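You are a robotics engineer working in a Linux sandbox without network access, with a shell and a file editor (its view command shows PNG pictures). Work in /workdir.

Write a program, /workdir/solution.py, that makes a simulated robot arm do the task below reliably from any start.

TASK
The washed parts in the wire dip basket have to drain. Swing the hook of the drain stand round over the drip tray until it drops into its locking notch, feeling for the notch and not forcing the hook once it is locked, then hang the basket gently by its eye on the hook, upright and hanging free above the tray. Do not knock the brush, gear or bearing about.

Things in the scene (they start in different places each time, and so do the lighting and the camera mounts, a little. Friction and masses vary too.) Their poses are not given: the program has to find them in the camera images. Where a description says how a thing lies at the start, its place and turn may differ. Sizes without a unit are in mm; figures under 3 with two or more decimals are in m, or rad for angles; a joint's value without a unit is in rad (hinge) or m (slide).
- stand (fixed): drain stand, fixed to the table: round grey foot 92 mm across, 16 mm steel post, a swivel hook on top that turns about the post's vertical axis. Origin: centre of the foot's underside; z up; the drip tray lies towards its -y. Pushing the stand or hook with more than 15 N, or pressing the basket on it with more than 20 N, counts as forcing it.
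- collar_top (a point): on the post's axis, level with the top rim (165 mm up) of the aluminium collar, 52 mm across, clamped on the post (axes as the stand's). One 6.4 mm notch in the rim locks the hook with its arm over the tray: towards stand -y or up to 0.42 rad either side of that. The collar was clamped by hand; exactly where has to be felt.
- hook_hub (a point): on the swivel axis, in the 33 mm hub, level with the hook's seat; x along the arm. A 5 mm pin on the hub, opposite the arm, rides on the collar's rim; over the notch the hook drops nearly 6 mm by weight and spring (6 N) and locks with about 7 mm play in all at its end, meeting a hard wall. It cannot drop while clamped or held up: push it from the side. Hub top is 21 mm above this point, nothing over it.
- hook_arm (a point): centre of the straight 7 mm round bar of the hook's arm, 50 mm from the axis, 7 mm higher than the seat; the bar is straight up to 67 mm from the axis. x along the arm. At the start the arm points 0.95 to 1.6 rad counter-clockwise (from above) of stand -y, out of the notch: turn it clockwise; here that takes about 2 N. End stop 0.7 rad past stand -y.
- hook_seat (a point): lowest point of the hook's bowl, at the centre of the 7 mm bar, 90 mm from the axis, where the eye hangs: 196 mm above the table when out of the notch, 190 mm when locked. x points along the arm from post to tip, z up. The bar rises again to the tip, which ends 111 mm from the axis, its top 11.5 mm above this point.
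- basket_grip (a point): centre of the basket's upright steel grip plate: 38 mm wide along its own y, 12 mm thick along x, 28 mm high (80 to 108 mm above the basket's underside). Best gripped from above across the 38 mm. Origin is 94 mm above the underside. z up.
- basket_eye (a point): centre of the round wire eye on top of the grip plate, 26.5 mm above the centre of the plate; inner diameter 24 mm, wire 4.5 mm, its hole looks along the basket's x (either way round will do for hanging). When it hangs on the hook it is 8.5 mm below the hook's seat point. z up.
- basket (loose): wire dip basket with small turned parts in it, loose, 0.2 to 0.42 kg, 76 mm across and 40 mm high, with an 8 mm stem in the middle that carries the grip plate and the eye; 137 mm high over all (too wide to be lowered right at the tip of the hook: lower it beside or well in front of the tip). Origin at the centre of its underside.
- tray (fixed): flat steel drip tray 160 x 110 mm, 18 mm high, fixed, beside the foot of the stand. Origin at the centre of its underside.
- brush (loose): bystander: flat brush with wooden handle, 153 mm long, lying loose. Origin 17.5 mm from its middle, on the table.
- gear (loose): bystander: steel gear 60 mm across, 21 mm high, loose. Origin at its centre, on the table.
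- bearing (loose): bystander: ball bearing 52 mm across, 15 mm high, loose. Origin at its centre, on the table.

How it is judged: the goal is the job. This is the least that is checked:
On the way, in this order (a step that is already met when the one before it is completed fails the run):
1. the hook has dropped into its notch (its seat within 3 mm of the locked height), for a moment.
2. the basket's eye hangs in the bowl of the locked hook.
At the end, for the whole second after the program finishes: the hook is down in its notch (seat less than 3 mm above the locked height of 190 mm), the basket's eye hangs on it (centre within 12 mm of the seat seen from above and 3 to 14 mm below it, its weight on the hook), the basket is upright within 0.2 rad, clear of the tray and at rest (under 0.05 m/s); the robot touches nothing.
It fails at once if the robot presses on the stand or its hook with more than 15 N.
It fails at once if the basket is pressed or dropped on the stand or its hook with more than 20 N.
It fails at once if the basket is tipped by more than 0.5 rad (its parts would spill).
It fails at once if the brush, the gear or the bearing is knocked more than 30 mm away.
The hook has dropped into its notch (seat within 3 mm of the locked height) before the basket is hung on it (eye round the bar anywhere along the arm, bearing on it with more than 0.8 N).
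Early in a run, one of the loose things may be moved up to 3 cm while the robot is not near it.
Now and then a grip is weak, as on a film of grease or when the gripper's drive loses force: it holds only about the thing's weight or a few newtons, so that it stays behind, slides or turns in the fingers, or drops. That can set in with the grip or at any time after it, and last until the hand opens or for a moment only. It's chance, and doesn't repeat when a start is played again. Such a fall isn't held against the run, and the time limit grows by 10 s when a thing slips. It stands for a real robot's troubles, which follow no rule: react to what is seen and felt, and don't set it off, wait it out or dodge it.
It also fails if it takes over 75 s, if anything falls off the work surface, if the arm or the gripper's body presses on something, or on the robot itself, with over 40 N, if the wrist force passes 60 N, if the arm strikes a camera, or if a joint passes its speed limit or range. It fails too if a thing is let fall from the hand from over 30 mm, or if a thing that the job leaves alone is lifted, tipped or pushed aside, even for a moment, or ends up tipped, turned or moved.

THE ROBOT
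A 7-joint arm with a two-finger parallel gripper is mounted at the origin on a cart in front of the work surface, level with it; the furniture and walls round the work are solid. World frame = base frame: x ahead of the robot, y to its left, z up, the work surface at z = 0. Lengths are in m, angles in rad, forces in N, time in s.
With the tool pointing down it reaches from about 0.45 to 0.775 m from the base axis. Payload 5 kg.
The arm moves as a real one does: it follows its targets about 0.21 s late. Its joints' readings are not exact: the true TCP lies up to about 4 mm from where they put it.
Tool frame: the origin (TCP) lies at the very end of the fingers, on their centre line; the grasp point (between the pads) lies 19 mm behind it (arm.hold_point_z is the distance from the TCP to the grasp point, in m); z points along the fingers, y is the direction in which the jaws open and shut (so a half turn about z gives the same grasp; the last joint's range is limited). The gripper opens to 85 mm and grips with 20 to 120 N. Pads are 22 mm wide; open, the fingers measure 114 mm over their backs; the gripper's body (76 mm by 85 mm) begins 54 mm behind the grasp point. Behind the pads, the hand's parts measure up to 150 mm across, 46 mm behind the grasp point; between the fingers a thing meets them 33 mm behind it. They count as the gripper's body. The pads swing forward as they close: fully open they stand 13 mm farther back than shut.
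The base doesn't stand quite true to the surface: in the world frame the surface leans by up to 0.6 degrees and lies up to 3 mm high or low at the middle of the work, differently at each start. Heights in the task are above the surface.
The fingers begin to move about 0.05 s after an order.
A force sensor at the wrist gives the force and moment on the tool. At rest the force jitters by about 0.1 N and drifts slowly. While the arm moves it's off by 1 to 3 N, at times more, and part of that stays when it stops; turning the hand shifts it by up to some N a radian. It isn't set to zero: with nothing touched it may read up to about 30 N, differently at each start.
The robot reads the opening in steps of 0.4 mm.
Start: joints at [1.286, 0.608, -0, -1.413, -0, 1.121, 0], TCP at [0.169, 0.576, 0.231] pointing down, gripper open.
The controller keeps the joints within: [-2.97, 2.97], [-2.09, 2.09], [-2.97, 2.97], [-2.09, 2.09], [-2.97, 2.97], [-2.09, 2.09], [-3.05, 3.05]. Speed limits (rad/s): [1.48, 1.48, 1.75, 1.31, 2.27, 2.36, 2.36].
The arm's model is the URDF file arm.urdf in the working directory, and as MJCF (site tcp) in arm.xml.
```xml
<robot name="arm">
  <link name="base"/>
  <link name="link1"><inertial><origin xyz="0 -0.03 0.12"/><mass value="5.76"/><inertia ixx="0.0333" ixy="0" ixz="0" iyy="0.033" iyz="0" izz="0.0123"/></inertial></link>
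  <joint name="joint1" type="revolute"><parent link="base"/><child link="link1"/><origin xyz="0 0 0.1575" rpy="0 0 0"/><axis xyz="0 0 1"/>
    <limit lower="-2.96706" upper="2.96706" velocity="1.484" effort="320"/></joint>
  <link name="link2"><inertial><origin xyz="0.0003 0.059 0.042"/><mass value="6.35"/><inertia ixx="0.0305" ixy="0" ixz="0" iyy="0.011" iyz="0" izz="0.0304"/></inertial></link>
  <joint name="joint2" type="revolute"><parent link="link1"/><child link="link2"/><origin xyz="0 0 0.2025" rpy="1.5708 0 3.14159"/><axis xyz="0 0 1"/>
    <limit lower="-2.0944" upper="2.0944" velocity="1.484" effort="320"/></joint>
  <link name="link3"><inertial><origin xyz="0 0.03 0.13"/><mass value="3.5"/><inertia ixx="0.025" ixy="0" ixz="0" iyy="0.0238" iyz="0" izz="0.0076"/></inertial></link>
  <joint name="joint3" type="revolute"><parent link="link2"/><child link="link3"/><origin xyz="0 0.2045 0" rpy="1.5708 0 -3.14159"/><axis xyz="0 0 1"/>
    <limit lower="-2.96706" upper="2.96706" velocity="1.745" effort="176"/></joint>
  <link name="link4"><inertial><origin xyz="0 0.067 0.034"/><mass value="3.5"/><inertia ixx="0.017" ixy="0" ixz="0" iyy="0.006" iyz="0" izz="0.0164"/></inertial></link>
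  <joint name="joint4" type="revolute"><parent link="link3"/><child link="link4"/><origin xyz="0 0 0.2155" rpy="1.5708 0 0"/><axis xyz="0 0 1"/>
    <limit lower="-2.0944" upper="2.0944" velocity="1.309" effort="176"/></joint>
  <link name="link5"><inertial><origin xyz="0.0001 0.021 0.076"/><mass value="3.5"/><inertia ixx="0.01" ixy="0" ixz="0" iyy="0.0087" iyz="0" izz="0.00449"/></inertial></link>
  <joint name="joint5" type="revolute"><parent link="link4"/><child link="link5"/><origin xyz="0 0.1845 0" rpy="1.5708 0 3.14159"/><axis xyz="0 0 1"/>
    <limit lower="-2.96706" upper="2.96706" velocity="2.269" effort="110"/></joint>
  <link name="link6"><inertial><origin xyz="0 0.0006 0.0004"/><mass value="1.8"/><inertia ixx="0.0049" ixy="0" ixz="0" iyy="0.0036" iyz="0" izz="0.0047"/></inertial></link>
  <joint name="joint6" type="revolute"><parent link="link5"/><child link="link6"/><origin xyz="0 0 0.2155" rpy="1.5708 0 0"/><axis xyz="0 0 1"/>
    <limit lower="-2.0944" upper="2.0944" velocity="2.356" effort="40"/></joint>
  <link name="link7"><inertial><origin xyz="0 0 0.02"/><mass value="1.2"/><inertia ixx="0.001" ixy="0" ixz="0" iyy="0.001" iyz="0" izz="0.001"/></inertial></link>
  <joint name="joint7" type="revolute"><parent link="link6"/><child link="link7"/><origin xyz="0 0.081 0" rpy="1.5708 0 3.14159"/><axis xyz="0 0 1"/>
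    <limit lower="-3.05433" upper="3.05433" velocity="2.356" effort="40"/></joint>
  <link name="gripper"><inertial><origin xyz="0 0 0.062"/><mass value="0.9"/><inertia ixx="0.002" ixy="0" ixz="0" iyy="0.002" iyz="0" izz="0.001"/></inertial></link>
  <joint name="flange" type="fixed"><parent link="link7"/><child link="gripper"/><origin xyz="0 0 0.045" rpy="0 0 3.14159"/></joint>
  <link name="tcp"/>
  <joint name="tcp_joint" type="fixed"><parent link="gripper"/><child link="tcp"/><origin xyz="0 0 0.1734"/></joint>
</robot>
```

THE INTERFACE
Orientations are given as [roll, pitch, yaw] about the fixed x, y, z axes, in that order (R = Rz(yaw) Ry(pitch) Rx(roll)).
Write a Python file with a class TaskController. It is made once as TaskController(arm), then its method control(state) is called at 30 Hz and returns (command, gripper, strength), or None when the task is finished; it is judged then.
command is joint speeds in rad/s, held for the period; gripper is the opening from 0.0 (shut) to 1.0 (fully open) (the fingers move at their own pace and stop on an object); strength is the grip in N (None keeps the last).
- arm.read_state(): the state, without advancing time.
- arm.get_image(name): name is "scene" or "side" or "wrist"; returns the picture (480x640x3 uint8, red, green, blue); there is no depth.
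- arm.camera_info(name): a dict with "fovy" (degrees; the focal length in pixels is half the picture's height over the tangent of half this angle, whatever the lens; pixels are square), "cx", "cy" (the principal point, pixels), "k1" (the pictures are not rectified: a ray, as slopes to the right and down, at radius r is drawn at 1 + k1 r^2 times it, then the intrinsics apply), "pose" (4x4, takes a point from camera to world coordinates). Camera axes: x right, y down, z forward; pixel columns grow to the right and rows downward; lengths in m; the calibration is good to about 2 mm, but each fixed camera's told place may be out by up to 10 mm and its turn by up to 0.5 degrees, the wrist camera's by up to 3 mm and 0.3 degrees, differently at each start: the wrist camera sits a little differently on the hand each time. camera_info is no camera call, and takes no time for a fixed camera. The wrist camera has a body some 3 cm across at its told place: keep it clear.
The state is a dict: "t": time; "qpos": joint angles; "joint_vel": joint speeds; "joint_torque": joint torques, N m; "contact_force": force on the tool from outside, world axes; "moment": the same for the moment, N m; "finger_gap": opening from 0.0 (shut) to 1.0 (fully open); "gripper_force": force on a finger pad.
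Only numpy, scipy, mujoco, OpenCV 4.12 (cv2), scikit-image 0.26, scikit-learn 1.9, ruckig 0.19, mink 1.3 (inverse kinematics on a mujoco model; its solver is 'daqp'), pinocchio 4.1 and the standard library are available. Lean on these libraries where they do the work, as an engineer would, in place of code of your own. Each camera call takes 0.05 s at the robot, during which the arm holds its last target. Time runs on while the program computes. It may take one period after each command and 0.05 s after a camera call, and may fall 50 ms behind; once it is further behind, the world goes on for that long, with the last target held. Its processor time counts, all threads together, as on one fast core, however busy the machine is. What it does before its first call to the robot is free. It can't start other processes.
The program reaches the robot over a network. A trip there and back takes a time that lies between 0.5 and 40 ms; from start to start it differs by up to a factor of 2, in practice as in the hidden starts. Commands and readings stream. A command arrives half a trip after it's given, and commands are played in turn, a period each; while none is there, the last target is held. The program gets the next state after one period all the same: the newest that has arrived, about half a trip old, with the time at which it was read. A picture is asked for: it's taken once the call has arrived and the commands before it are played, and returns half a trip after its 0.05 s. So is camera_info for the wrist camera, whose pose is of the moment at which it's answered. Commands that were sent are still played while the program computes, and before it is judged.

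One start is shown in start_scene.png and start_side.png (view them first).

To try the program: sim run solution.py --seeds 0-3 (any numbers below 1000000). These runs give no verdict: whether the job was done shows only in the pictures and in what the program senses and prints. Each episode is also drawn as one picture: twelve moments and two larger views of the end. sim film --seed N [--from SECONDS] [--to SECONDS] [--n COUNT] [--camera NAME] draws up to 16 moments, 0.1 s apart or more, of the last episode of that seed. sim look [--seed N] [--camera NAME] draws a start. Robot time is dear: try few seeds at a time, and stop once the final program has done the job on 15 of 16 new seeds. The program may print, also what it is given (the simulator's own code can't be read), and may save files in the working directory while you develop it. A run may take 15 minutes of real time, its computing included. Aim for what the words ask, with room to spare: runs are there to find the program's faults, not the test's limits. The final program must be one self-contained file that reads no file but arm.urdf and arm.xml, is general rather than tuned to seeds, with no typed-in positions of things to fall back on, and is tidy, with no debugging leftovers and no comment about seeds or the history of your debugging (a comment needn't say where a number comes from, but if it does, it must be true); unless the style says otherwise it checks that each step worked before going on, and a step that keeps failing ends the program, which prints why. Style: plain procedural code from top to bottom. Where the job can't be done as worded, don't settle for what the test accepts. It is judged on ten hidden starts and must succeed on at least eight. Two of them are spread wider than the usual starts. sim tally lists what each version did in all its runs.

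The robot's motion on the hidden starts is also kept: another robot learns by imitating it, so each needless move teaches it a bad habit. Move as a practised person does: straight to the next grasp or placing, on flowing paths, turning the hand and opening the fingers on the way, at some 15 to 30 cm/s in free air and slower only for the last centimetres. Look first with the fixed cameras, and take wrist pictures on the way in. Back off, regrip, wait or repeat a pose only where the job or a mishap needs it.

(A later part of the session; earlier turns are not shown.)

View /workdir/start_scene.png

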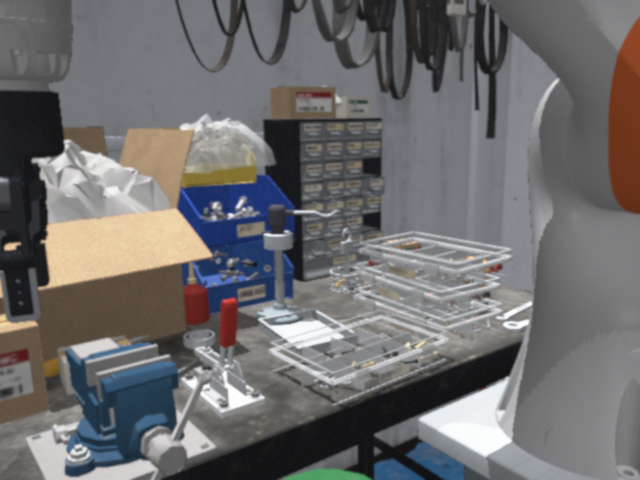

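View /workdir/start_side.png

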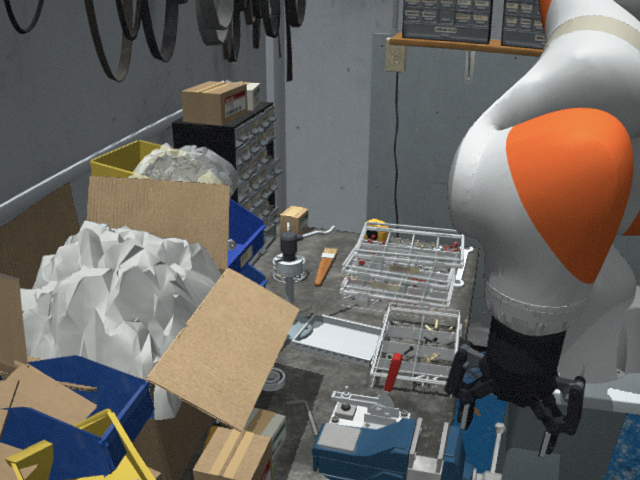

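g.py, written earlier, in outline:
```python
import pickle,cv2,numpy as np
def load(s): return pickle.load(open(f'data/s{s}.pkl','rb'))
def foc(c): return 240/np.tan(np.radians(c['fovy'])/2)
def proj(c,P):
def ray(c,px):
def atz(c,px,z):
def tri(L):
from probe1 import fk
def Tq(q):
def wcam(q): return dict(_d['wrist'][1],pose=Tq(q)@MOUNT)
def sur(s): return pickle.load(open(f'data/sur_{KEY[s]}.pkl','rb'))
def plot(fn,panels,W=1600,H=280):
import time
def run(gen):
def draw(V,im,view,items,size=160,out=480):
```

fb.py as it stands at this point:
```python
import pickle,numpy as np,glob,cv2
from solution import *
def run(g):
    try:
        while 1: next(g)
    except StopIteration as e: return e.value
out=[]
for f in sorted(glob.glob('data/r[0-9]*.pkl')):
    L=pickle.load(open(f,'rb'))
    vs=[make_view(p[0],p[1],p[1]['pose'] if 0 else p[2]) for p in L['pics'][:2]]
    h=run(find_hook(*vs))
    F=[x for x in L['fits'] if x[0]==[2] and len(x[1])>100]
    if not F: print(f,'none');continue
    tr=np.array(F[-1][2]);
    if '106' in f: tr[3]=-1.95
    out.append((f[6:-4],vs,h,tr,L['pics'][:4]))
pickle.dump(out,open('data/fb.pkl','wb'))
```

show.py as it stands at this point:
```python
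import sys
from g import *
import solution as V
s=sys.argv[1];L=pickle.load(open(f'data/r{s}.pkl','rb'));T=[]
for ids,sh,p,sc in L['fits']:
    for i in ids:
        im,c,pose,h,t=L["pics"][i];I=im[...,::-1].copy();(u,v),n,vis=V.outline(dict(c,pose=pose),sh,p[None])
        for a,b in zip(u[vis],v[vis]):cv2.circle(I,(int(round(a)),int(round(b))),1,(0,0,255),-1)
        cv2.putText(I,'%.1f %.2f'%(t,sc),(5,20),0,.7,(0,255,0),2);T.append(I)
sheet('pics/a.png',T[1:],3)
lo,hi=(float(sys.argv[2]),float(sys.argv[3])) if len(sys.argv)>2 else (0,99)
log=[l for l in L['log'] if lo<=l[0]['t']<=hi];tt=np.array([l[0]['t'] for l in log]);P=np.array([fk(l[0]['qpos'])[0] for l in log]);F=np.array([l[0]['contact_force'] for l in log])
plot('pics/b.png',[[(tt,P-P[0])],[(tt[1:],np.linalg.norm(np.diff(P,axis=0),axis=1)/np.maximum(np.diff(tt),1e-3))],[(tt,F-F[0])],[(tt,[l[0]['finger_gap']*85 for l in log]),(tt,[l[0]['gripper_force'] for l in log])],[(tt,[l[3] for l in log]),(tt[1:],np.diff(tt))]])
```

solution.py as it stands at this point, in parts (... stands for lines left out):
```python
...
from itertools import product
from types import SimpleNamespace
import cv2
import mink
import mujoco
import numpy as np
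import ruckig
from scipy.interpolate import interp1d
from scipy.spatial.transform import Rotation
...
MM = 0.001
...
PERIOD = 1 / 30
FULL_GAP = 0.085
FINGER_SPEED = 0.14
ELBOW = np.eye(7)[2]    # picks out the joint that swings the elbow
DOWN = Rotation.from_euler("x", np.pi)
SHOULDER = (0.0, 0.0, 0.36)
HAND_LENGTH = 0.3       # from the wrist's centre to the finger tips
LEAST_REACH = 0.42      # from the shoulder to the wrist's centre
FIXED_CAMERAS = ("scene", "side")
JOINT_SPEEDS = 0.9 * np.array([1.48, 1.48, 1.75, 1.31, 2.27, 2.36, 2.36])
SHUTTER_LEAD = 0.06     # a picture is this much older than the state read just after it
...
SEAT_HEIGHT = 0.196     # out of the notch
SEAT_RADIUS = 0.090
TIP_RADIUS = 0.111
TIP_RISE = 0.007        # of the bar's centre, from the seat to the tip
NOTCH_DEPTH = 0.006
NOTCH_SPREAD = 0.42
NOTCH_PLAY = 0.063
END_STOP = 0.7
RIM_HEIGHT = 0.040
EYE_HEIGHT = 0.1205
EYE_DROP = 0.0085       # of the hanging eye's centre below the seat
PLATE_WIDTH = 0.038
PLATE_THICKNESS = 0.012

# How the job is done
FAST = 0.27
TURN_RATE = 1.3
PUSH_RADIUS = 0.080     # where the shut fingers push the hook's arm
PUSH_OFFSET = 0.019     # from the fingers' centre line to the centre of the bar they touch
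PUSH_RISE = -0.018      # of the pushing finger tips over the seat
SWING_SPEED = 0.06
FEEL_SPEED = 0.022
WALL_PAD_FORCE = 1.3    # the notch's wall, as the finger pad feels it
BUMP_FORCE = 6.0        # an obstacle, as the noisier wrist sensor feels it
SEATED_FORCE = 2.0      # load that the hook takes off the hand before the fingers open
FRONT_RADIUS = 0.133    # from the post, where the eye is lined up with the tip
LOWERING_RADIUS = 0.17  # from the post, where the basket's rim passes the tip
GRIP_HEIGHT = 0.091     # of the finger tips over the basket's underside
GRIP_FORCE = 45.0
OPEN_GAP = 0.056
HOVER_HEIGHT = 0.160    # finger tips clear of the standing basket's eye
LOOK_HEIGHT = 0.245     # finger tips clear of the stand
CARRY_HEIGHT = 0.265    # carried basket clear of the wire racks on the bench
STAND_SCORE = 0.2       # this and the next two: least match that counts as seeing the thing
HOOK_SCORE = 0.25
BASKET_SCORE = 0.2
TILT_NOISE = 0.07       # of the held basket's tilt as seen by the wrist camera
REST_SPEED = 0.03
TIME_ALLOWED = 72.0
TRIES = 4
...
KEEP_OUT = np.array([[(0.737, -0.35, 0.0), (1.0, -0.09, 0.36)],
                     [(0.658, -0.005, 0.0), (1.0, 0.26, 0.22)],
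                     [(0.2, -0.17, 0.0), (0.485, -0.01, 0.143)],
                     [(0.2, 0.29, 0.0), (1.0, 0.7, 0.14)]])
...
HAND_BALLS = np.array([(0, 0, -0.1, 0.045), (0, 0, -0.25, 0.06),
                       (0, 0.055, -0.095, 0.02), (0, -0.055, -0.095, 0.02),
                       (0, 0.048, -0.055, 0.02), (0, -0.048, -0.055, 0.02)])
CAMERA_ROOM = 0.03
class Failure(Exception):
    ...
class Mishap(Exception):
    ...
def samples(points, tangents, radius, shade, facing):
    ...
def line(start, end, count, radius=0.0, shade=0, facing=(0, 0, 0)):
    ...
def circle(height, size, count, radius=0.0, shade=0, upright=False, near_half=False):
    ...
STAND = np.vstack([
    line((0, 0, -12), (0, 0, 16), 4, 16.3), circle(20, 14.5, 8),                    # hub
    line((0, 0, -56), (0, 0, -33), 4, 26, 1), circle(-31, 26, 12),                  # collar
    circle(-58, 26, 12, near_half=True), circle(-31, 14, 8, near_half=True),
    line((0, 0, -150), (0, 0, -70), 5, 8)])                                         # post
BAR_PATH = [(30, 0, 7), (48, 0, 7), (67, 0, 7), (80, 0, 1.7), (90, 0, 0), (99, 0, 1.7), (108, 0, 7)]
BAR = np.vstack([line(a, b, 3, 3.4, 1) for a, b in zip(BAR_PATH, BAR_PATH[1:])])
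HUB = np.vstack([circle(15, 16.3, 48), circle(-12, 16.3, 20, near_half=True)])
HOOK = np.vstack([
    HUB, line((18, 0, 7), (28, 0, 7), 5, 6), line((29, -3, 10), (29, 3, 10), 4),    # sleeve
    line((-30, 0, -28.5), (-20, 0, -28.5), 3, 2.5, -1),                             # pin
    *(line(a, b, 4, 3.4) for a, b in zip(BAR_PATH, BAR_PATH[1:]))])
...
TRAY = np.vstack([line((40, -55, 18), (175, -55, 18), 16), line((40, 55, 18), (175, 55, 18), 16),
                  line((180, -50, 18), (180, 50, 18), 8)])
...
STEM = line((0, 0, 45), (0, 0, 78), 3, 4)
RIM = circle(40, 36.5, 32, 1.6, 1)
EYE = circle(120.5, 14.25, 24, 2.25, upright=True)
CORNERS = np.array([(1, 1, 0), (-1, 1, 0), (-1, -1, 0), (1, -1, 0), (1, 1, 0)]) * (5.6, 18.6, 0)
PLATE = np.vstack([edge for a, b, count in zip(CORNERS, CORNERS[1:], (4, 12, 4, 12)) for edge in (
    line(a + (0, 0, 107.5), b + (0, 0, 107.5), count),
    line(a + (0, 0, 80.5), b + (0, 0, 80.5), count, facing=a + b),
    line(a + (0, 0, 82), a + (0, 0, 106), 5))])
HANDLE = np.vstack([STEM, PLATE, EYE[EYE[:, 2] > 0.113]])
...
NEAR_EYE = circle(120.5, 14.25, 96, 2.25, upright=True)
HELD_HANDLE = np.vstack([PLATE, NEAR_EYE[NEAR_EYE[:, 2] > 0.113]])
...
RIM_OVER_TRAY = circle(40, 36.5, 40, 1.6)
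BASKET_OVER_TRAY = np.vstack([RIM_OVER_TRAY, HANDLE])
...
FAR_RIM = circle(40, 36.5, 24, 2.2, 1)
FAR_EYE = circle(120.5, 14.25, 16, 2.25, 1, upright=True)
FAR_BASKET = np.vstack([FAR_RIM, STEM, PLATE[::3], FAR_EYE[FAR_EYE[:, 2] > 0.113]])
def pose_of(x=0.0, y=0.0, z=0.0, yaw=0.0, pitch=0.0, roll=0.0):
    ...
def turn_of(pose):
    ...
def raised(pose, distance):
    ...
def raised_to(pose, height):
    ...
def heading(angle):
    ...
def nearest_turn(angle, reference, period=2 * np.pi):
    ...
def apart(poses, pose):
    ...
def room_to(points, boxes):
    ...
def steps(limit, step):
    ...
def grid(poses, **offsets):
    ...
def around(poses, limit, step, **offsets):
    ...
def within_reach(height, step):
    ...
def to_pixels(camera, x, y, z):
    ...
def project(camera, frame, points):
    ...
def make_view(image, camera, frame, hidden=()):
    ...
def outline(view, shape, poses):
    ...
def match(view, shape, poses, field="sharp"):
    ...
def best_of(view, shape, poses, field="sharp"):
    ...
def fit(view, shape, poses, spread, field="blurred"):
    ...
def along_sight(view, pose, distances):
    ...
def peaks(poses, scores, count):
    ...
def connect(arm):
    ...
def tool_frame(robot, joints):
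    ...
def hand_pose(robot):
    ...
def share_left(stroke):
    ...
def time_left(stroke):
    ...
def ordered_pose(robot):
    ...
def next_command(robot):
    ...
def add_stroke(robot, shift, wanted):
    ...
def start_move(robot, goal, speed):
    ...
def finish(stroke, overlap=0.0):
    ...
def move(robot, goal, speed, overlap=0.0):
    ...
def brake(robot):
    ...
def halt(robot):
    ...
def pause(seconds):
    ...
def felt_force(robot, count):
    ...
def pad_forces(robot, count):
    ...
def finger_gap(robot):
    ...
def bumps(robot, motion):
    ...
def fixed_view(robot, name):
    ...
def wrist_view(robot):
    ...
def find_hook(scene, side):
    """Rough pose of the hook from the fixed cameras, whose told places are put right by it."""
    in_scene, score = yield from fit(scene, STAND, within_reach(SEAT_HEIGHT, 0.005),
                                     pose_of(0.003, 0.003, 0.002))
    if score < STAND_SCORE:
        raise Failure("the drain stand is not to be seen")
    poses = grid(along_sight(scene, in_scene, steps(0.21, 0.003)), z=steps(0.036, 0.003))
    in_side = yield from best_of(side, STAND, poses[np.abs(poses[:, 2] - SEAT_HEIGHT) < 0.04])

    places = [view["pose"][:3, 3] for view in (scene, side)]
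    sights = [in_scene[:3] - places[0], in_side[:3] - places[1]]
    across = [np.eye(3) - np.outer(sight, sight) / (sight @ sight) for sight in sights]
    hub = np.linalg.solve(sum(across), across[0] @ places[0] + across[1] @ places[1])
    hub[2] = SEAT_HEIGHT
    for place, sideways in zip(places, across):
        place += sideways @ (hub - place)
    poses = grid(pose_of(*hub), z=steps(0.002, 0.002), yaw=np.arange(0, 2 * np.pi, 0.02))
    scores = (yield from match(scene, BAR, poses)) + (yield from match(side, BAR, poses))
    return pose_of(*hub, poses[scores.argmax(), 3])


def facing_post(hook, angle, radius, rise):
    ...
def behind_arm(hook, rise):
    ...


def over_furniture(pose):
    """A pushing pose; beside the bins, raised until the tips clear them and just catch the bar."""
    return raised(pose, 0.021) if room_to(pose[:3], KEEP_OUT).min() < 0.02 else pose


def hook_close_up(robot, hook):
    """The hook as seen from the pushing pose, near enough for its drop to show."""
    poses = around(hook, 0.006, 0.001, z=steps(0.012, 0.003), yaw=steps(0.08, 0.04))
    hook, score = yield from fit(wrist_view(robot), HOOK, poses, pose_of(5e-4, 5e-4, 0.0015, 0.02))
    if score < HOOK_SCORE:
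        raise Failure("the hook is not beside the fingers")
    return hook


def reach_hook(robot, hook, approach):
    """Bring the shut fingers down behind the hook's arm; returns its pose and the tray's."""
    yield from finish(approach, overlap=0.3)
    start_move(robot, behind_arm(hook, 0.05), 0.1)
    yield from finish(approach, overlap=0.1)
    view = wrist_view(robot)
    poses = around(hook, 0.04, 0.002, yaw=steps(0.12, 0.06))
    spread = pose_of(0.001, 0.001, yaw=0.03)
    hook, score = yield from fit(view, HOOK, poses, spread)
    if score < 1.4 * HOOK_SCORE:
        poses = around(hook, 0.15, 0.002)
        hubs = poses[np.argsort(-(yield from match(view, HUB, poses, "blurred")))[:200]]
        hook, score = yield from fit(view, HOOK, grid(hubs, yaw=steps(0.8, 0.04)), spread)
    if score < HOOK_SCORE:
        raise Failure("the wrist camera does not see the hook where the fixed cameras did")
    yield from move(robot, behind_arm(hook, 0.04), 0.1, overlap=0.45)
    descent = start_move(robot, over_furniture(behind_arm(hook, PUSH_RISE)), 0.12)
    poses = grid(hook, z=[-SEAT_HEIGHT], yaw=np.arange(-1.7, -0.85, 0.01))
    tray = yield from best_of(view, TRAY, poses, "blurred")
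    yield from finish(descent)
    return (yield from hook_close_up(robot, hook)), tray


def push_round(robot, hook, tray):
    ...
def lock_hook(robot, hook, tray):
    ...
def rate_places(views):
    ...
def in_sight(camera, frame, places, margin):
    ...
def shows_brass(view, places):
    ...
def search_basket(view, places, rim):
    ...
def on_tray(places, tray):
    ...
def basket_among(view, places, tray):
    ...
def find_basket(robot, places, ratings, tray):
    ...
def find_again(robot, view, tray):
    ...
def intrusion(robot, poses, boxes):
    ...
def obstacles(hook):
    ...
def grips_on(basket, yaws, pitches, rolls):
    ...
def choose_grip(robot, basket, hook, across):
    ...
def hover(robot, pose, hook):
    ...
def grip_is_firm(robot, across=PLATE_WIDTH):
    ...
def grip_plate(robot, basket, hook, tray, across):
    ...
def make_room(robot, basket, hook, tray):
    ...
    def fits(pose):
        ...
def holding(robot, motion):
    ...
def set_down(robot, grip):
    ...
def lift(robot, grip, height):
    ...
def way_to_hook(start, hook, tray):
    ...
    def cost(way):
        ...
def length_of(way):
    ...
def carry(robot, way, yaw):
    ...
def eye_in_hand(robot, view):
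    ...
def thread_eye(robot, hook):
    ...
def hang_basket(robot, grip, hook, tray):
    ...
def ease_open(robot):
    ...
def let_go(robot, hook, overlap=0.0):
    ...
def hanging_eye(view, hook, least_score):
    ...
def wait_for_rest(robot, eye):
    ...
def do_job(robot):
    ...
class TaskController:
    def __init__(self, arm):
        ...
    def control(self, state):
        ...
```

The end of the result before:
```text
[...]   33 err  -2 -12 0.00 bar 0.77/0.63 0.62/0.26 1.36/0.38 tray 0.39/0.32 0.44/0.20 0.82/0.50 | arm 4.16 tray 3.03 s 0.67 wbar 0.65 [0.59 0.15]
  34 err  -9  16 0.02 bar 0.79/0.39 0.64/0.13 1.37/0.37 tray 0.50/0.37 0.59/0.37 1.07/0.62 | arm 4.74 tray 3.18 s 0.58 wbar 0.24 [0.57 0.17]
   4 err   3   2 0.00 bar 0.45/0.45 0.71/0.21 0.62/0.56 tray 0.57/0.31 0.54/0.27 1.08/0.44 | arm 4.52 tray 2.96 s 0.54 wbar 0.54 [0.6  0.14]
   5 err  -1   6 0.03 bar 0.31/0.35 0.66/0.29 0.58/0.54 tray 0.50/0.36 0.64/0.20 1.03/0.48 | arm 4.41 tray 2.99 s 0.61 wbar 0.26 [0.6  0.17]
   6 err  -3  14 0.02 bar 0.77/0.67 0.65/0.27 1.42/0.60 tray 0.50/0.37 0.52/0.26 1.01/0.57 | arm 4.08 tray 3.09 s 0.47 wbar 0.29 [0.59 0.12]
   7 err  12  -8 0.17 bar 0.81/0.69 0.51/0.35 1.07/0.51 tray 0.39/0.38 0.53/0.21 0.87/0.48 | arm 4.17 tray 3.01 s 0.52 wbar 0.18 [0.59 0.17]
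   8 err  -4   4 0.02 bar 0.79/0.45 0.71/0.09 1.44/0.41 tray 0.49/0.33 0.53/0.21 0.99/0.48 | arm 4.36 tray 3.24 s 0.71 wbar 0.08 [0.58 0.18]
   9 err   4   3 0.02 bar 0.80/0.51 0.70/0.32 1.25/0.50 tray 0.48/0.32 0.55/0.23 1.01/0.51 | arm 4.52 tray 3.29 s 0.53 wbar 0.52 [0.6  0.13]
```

```bash
cd /workdir && export OMP_NUM_THREADS=1 OPENBLAS_NUM_THREADS=1; python3 - <<'E'
s=open('solution.py').read()
def R(a,b):
    global s
    assert s.count(a)==1,a
    s=s.replace(a,b)
R("""    poses = grid(pose_of(*hub), z=steps(0.002, 0.002), yaw=np.arange(0, 2 * np.pi, 0.02))
    scores = (yield from match(scene, BAR, poses)) + (yield from match(side, BAR, poses))
    return pose_of(*hub, poses[scores.argmax(), 3])
""","""
    # The thin bar alone is easily mistaken, so it is sought together with the tray.
    bearings = np.arange(0, 2 * np.pi, 0.02)
    arms = grid(pose_of(*hub), z=steps(0.002, 0.002), yaw=bearings)
    trays = grid(pose_of(*hub[:2]), yaw=bearings)
    swings = (arms[:, 3, None] - trays[:, 3]) % (2 * np.pi)
    scores = np.where((swings > START_SWING[0]) & (swings < START_SWING[1]), 0.0, -np.inf)
    for view in (scene, side):
        scores += (yield from match(view, BAR, arms))[:, None]
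        scores += yield from match(view, TRAY, trays, "blurred")
    return pose_of(*hub, arms[scores.max(axis=1).argmax(), 3])
""")
R("END_STOP = 0.7\n","END_STOP = 0.7\nSTART_SWING = (0.85, 1.7)   # from the tray to the arm at the start, with a margin\n")
R("""    poses = around(hook, 0.04, 0.002, yaw=steps(0.12, 0.06))
    spread = pose_of(0.001, 0.001, yaw=0.03)
    hook, score = yield from fit(view, HOOK, poses, spread)
    if score < 1.4 * HOOK_SCORE:
        poses = around(hook, 0.15, 0.002)
        hubs = poses[np.argsort(-(yield from match(view, HUB, poses, "blurred")))[:200]]
        hook, score = yield from fit(view, HOOK, grid(hubs, yaw=steps(0.8, 0.04)), spread)
    if score < HOOK_SCORE:
        raise Failure("the wrist camera does not see the hook where the fixed cameras did")
""","""    hook = yield from hook_from_above(view, hook)
""")
R("""def hook_close_up(""",'''def hook_from_above(view, rough):
    """The hook in a wrist picture, sought near its rough pose and, if need be, farther off."""
    for distance in (0.04, 0.15):
        poses = around(rough, distance, 0.002)
        hubs = poses[np.argsort(-(yield from match(view, HUB, poses, "blurred")))[:100]]
        hook, score = yield from fit(view, HOOK, grid(hubs, yaw=steps(0.8, 0.025)),
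                                     pose_of(0.001, 0.001, yaw=0.03))
        if score > 1.4 * HOOK_SCORE:
            break
    if score < HOOK_SCORE:
        raise Failure("the wrist camera does not see the hook where the fixed cameras did")
    return hook


def hook_close_up(''')
R("yaw=np.arange(-1.7, -0.85, 0.01))","yaw=-np.arange(*START_SWING, 0.01))")
open('solution.py','w').write(s)
E
python3 fb.py; cat > fb3.py <<'E'
import pickle,numpy as np,time
from solution import *
def run(g):
    n=0
    try:
        while 1: next(g);n+=1
    except StopIteration as e: return e.value,n
for n,vs,h,tr,pics in pickle.load(open('data/fb.pkl','rb')):
    w=make_view(*pics[2][:4]);s='%4s rough %.2f'%(n,nearest_turn(h[3],tr[3])-tr[3])
    if n!='106':
      for d in (pose_of(),pose_of(yaw=.5),pose_of(0.07,0,yaw=-.5)):
        k,c=run(hook_from_above(w,h+d));s+=' | %4.1f %4.1f %5.2f s%.2f n%d'%(*(k[:2]-tr[:2])*1e3,nearest_turn(k[3],tr[3])-tr[3],run(match(w,HOOK,k[None]))[0][0],c)
    print(s)
E
python3 fb3.py
```

```text
   0 rough 0.04 |  0.0 -0.0 -0.00 s0.71 n4 |  0.0 -0.0 -0.00 s0.71 n4 |  0.0 -0.0 -0.00 s0.71 n11
  10 rough 0.02 |  0.0  0.0 -0.00 s0.54 n4 |  0.0  0.0 -0.00 s0.54 n4 |  0.0  0.0 -0.00 s0.54 n11
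 102 rough 0.02 |  0.0  0.0  0.00 s0.63 n4 |  0.0  0.0  0.00 s0.63 n4 |  0.0  0.0 -0.00 s0.63 n11
 106 rough 0.19
  11 rough 0.00 | -0.0  0.0  0.00 s0.60 n4 | -0.0  0.0  0.00 s0.60 n4 | -0.0  0.0  0.00 s0.60 n11
  12 rough 0.05 |  0.2 -0.1  0.00 s0.62 n4 |  0.2 -0.1  0.00 s0.62 n4 |  0.2 -0.1  0.00 s0.62 n11
  13 rough 0.07 |  0.3 -0.3 -0.00 s0.48 n4 |  0.3 -0.3 -0.00 s0.48 n4 |  0.3 -0.3 -0.00 s0.48 n11
  14 rough 0.02 |  0.0 -0.0 -0.00 s0.56 n4 |  0.0 -0.0 -0.00 s0.56 n4 |  0.0 -0.0 -0.00 s0.56 n11
  15 rough 0.03 |  0.0 -0.0 -0.00 s0.52 n4 |  0.0 -0.0 -0.00 s0.52 n4 |  0.0 -0.0 -0.00 s0.52 n11
  16 rough 0.02 |  0.0 -0.0 -0.00 s0.52 n4 |  0.0  0.0 -0.00 s0.52 n4 |  0.0 -0.0 -0.00 s0.52 n11
  17 rough 0.02 | -0.0  0.0  0.00 s0.49 n4 | -0.0  0.0 -0.00 s0.49 n4 |  0.0  0.0 -0.00 s0.49 n11
  18 rough 0.01 | -0.0 -0.0  0.00 s0.66 n4 | -0.0 -0.0  0.00 s0.66 n4 | -0.0 -0.0  0.00 s0.66 n11
  19 rough 0.01 | -0.0  0.0  0.00 s0.45 n4 | -0.0  0.0  0.00 s0.45 n4 | -0.0  0.0  0.00 s0.45 n11
   2 rough 0.01 |  0.8 -1.3  0.01 s0.33 n11 |  0.8 -1.3  0.01 s0.33 n11 | -13.7 11.8 -1.30 s0.39 n11
  20 rough 0.01 |  0.0  0.0 -0.00 s0.70 n4 |  0.0  0.0 -0.00 s0.70 n4 |  0.0  0.0 -0.00 s0.70 n11
  21 rough -0.00 |  0.0  0.0 -0.00 s0.55 n4 |  0.0  0.0 -0.00 s0.55 n4 | -0.0 -0.0 -0.00 s0.55 n11
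  22 rough -0.01 |  0.0 -0.0 -0.00 s0.68 n4 |  0.0 -0.0 -0.00 s0.68 n4 |  0.0 -0.0 -0.00 s0.68 n11
  23 rough 0.04 | -0.0 -0.0 -0.00 s0.65 n4 | -0.0 -0.0 -0.00 s0.65 n4 | -0.0 -0.0 -0.00 s0.65 n11
  24 rough 0.00 |  0.0 -0.0 -0.00 s0.60 n4 |  0.0 -0.0 -0.00 s0.60 n4 |  0.0 -0.0 -0.00 s0.60 n11
  25 rough 0.00 | -0.0  0.0  0.00 s0.68 n4 | -0.0  0.0  0.00 s0.68 n4 | -0.0  0.0  0.00 s0.68 n11
  26 rough 0.02 | -0.0 -0.0  0.00 s0.48 n4 | -0.0 -0.0  0.00 s0.48 n4 | -0.0 -0.0 -0.00 s0.48 n11
  27 rough 0.02 |  0.0 -0.0  0.00 s0.51 n4 |  0.0 -0.0  0.00 s0.51 n4 |  0.0 -0.0  0.00 s0.51 n11
  28 rough -0.01 |  0.0 -0.0  0.00 s0.62 n4 |  0.0 -0.0  0.00 s0.62 n4 |  0.0 -0.0  0.00 s0.62 n11
  29 rough 0.05 | -0.0  0.0  0.00 s0.41 n4 | -0.0  0.0  0.00 s0.41 n4 | -0.0  0.0  0.00 s0.41 n11
   3 rough 0.03 | -0.0  0.0  0.00 s0.55 n4 | -0.0  0.0  0.00 s0.55 n4 | -0.0  0.0  0.00 s0.55 n11
  30 rough -0.00 | -0.0  0.0  0.00 s0.60 n4 | -0.0  0.0  0.00 s0.60 n4 | -0.0  0.0  0.00 s0.60 n11
  31 rough 0.02 | -0.0  0.0 -0.00 s0.54 n4 | -0.0  0.0 -0.00 s0.54 n4 | -0.0  0.0 -0.00 s0.54 n11
  32 rough 0.03 | -0.0 -0.0 -0.00 s0.40 n4 | -0.0 -0.0  0.00 s0.40 n4 | -0.2  0.1  0.00 s0.40 n11
  33 rough 0.00 | -0.0  0.0  0.00 s0.62 n4 | -0.0  0.0  0.00 s0.62 n4 | -0.0  0.0  0.00 s0.62 n11
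  34 rough 0.02 |  0.0 -0.0 -0.00 s0.50 n4 |  0.0 -0.0 -0.00 s0.50 n4 | -0.0  0.0  0.00 s0.50 n11
   4 rough 0.00 |  0.1 -0.3 -0.00 s0.58 n4 |  0.1 -0.3 -0.00 s0.58 n4 |  0.1 -0.3 -0.00 s0.58 n11
   5 rough 0.03 |  0.3 -0.4  0.00 s0.54 n4 |  0.3 -0.4  0.00 s0.54 n4 | 31.5 46.6  0.28 s0.39 n4
   6 rough 0.02 | -0.0 -0.0 -0.00 s0.50 n4 | -0.0  0.0 -0.00 s0.50 n4 |  0.0 -0.0 -0.00 s0.50 n11
   7 rough 0.17 |  1.6 -1.7 -0.00 s0.46 n4 |  1.6 -1.7 -0.00 s0.46 n4 |  1.5 -1.5  0.01 s0.45 n11
   8 rough 0.02 |  1.4 -1.9 -0.02 s0.37 n4 |  1.4 -1.9 -0.02 s0.37 n4 |  1.7 -1.6 -1.14 s0.47 n11
   9 rough 0.02 | -0.0 -0.1  0.00 s0.57 n4 | -0.0 -0.1  0.00 s0.57 n4 | -0.0 -0.1  0.00 s0.57 n11
```

```bash
cd /workdir && export OMP_NUM_THREADS=1 OPENBLAS_NUM_THREADS=1; cat > fb4.py <<'E'
import pickle,numpy as np,time,cv2
from g import sheet
from solution import *
def run(g):
    try:
        while 1: next(g)
    except StopIteration as e: return e.value
T=[]
for n,vs,h,tr,pics in pickle.load(open('data/fb.pkl','rb')):
    if n=='106':continue
    w=make_view(*pics[2][:4]);k=run(hook_from_above(w,h))
    P=around(k,.002,.001,yaw=steps(.8,.01));sc=run(match(w,HOOK,P));d=abs(P[:,3]-k[3])
    print(n,'%.2f %.2f %.2f'%(sc[d<.1].max(),sc[(d>.1)&(d<.35)].max(),sc[d>.35].max()),end=' ; ')
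    if n in('2','8','7','32','29','17'):
        I=pics[2][0][...,::-1].copy();(u,v),_,vis=outline(w,HOOK,k[None])
        for a,b in zip(u[vis],v[vis]):cv2.circle(I,(int(a),int(b)),1,(0,0,255),-1)
        T.append(cv2.putText(I,n,(5,20),0,.7,(0,255,0),2))
sheet('pics/a.png',T,3)
E
python3 fb4.py
```

View /workdir/pics/a.png

```text
0 0.71 0.42 0.39 ; 10 0.54 0.34 0.35 ; 102 0.63 0.40 0.42 ; 11 0.60 0.40 0.34 ; 12 0.62 0.42 0.44 ; 13 0.48 0.30 0.31 ; 14 0.56 0.35 0.36 ; 15 0.52 0.37 0.36 ; 16 0.52 0.36 0.40 ; 17 0.49 0.39 0.39 ; 18 0.66 0.42 0.44 ; 19 0.45 0.33 0.34 ; 2 0.33 0.27 0.28 ; 20 0.70 0.38 0.36 ; 21 0.55 0.36 0.36 ; 22 0.68 0.43 0.40 ; 23 0.65 0.36 0.34 ; 24 0.60 0.40 0.41 ; 25 0.68 0.44 0.41 ; 26 0.48 0.36 0.35 ; 27 0.51 0.39 0.37 ; 28 0.62 0.43 0.39 ; 29 0.41 0.32 0.29 ; 3 0.55 0.34 0.32 ; 30 0.60 0.42 0.35 ; 31 0.54 0.38 0.39 ; 32 0.40 0.34 0.36 ; 33 0.62 0.41 0.40 ; 34 0.50 0.37 0.36 ; 4 0.58 0.39 0.37 ; 5 0.54 0.40 0.39 ; 6 0.50 0.39 0.43 ; 7 0.46 0.38 0.36 ; 8 0.37 0.30 0.31 ; 9 0.57 0.37 0.37 ;
```

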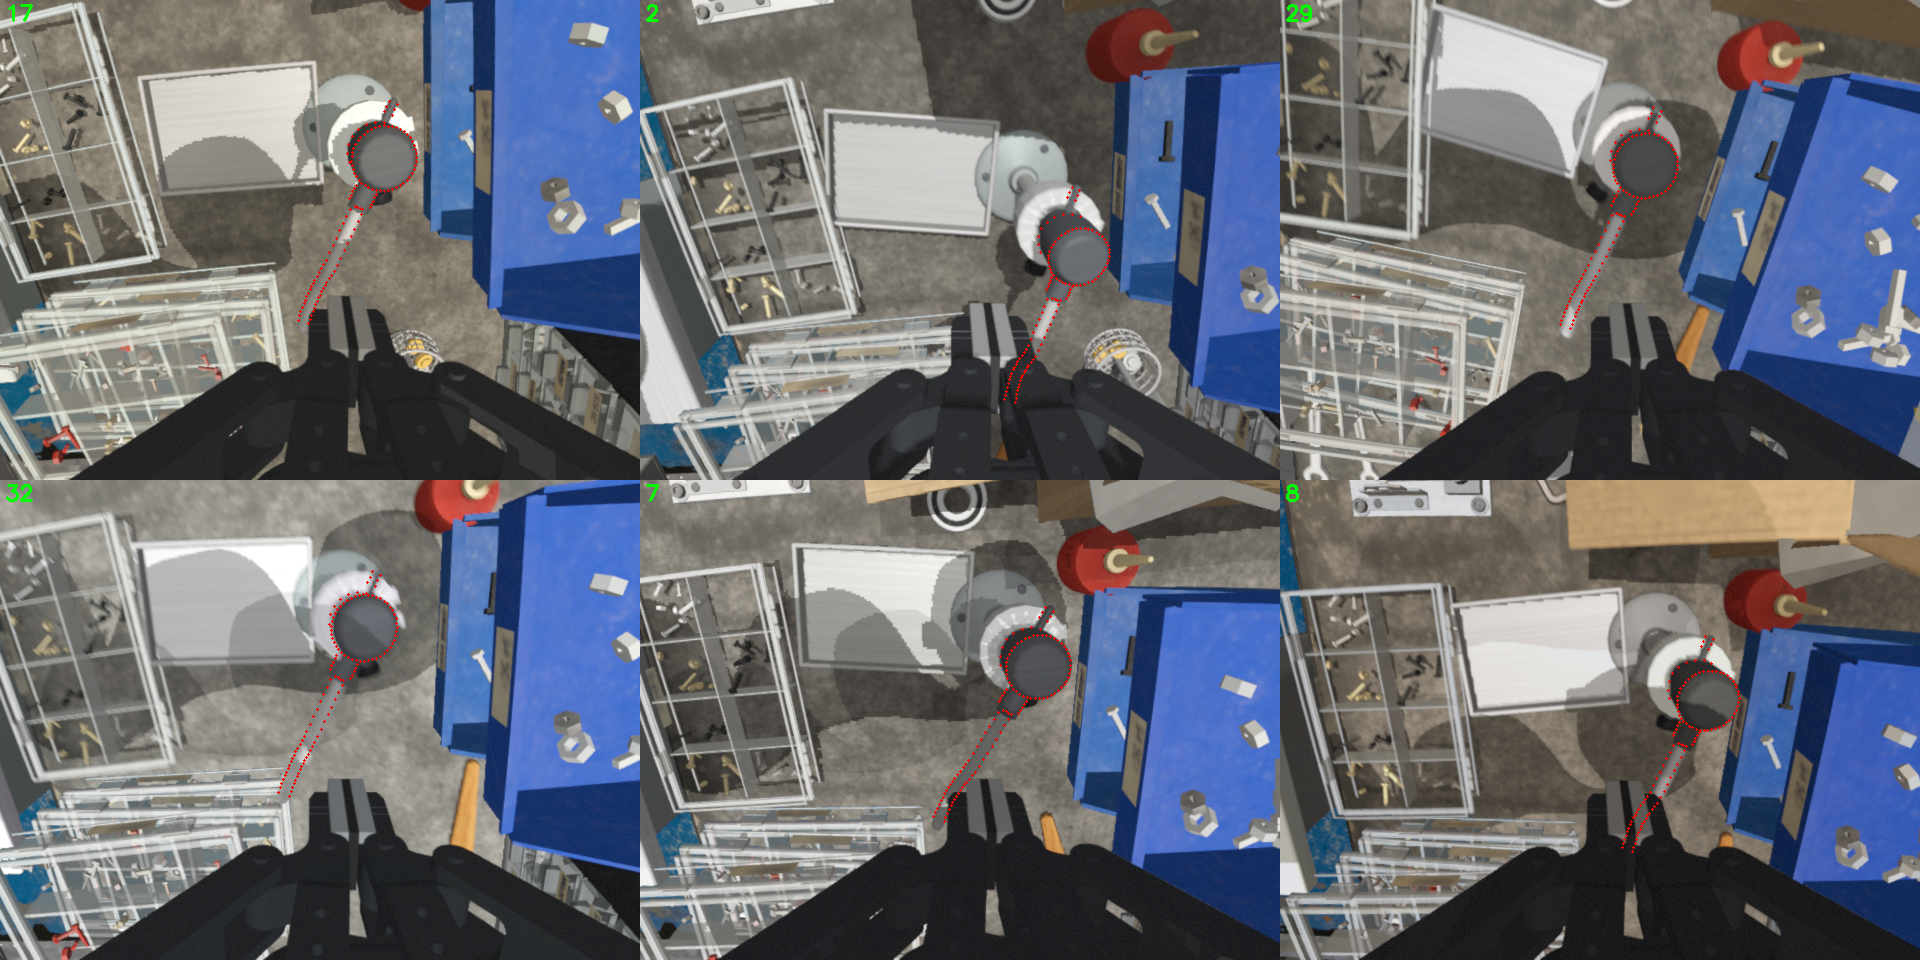

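```bash
cd /workdir && sed -i 's/grid(hubs, yaw=steps(0.8, 0.025))/grid(hubs, yaw=steps(0.5, 0.02))/' solution.py && awk 'length>100' solution.py; sim run solution.py --seeds 106,110-114 | sed 's/(forces smoothed[^)]*)//' | grep -v printed:
```

```text
seed 106: ran (28.07 s)
  peaks : {'wrist_N': 8.37, 'joint_speed': 0.55}
    Done: the hook is locked and the basket hangs on it.
seed 110: ran (26.6 s)
  peaks : {'wrist_N': 11.13, 'joint_speed': 0.52}
    Done: the hook is locked and the basket hangs on it.
seed 111: ran (26.57 s)
  peaks : {'wrist_N': 9.8, 'joint_speed': 0.54}
    Done: the hook is locked and the basket hangs on it.
seed 112: ran (25.38 s)
  peaks : {'wrist_N': 8.81, 'joint_speed': 0.71}
    Done: the hook is locked and the basket hangs on it.
seed 113: ran (25.94 s)
  peaks : {'wrist_N': 11.11, 'joint_speed': 0.52}
    Done: the hook is locked and the basket hangs on it.
seed 114: ran (26.79 s)
  peaks : {'wrist_N': 8.66, 'joint_speed': 0.51}
    Mishap: the grip gave while lifting.
    Done: the hook is locked and the basket hangs on it.
seed 106 drawn, picture: /workdir/pics/film_101_106.png
seed 110 drawn, picture: /workdir/pics/film_101_110.png
seed 111 drawn, picture: /workdir/pics/film_101_111.png
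seed 112 drawn, picture: /workdir/pics/film_101_112.png
seed 113 drawn, picture: /workdir/pics/film_101_113.png
seed 114 drawn, picture: /workdir/pics/film_101_114.png
6 run
```

```bash
cd /workdir && sim run solution.py --seeds 115-120 | sed 's/(forces smoothed[^)]*)//' | grep -v "printed:\|drawn"
```

```text
seed 115: ran (25.78 s)
  peaks : {'wrist_N': 9.67, 'joint_speed': 0.73}
    Done: the hook is locked and the basket hangs on it.
seed 116: ran (25.55 s)
  peaks : {'wrist_N': 11.41, 'joint_speed': 0.57}
    Done: the hook is locked and the basket hangs on it.
seed 117: ran (26.71 s)
  peaks : {'wrist_N': 7.64, 'joint_speed': 0.53}
    Done: the hook is locked and the basket hangs on it.
seed 118: ran (24.09 s)
  peaks : {'wrist_N': 12.81, 'joint_speed': 0.51}
    Done: the hook is locked and the basket hangs on it.
seed 119: ran (26.77 s)
  peaks : {'wrist_N': 9.17, 'joint_speed': 0.55}
    Done: the hook is locked and the basket hangs on it.
seed 120: ran (22.75 s)
  peaks : {'wrist_N': 10.81, 'joint_speed': 0.57}
    Done: the hook is locked and the basket hangs on it.
6 run
```

```bash
cd /workdir && sim run solution.py --seeds 121-125 | sed 's/(forces smoothed[^)]*)//' | grep -v "printed:\|drawn"; sim tally | tail -7; python3 - <<'E'
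import cv2,glob,numpy as np
T=[]
for s in range(110,126):
    I=cv2.imread(sorted(glob.glob(f'pics/film_*_{s}.png'))[-1])
    t=np.hstack([I[675:1025,200:440],I[750:1100,790:1030]]).copy()
    T.append(cv2.putText(t,str(s),(5,22),0,.8,(0,255,0),2))
cv2.imwrite('pics/a.png',np.vstack([np.hstack(T[i:i+4]) for i in range(0,16,4)]))
E
```

View /workdir/pics/a.png

```text
seed 121: ran (31.83 s)
  peaks : {'wrist_N': 8.33, 'joint_speed': 0.55}
    Mishap: the grip gave while lifting.
    Done: the hook is locked and the basket hangs on it.
seed 122: ran (22.79 s)
  peaks : {'wrist_N': 10.46, 'joint_speed': 0.53}
    Done: the hook is locked and the basket hangs on it.
seed 123: ran (27.38 s)
  peaks : {'wrist_N': 11.64, 'joint_speed': 0.62}
    Mishap: the grip gave while lifting.
    Done: the hook is locked and the basket hangs on it.
seed 124: ran (25.79 s)
  peaks : {'wrist_N': 8.49, 'joint_speed': 0.7}
    Done: the hook is locked and the basket hangs on it.
seed 125: ran (27.32 s)
  peaks : {'wrist_N': 8.35, 'joint_speed': 0.55}
    Done: the hook is locked and the basket hangs on it.
5 run
version 23, dev.py: 3 runs, on seeds 21,23,25; peak wrist force 13 N, highest fall 0 mm, largest shift of a thing to be left alone 0 mm
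version 24, dev.py: 8 runs, on seeds 27-34; peak wrist force 12 N, highest fall 0 mm, largest shift of a thing to be left alone 0 mm
version 25, solution.py: 4 runs, on seeds 100-103; peak wrist force 30 N, highest fall 0 mm, largest shift of a thing to be left alone 0 mm
version 26, dev.py: 1 runs, on seeds 102; peak wrist force 30 N, highest fall 0 mm, largest shift of a thing to be left alone 0 mm
version 27, dev.py: 2 runs, on seeds 102,106; peak wrist force 10 N, highest fall 0 mm, largest shift of a thing to be left alone 0 mm
version 28, solution.py: 6 runs, on seeds 104-109; peak wrist force 13 N, highest fall 0 mm, largest shift of a thing to be left alone 0 mm
version 29, solution.py as it stands: 17 runs, on seeds 106,110-125; peak wrist force 13 N, highest fall 0 mm, largest shift of a thing to be left alone 0 mm
```

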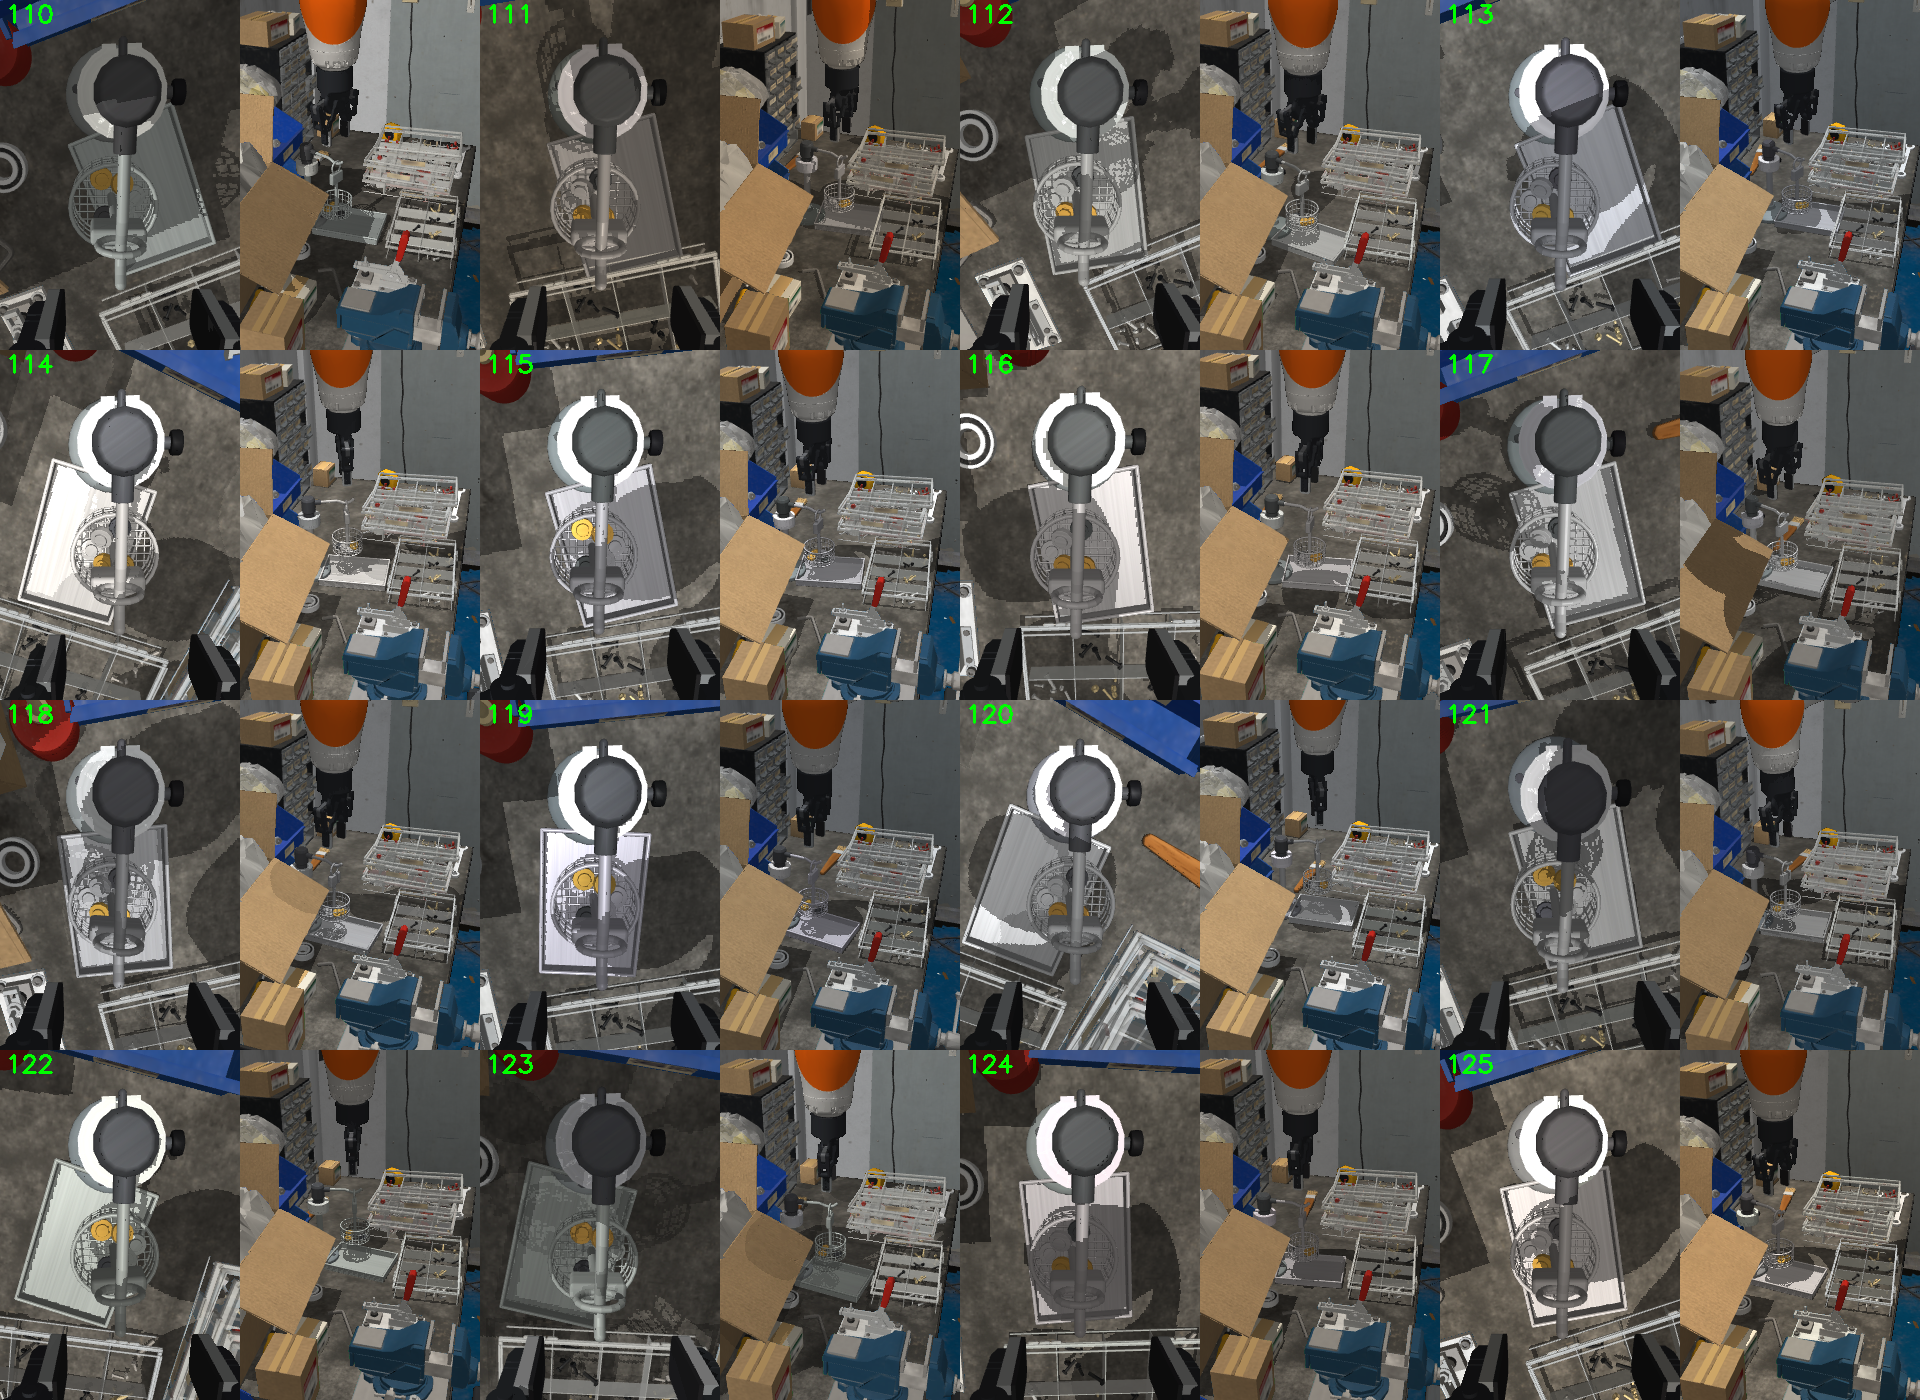

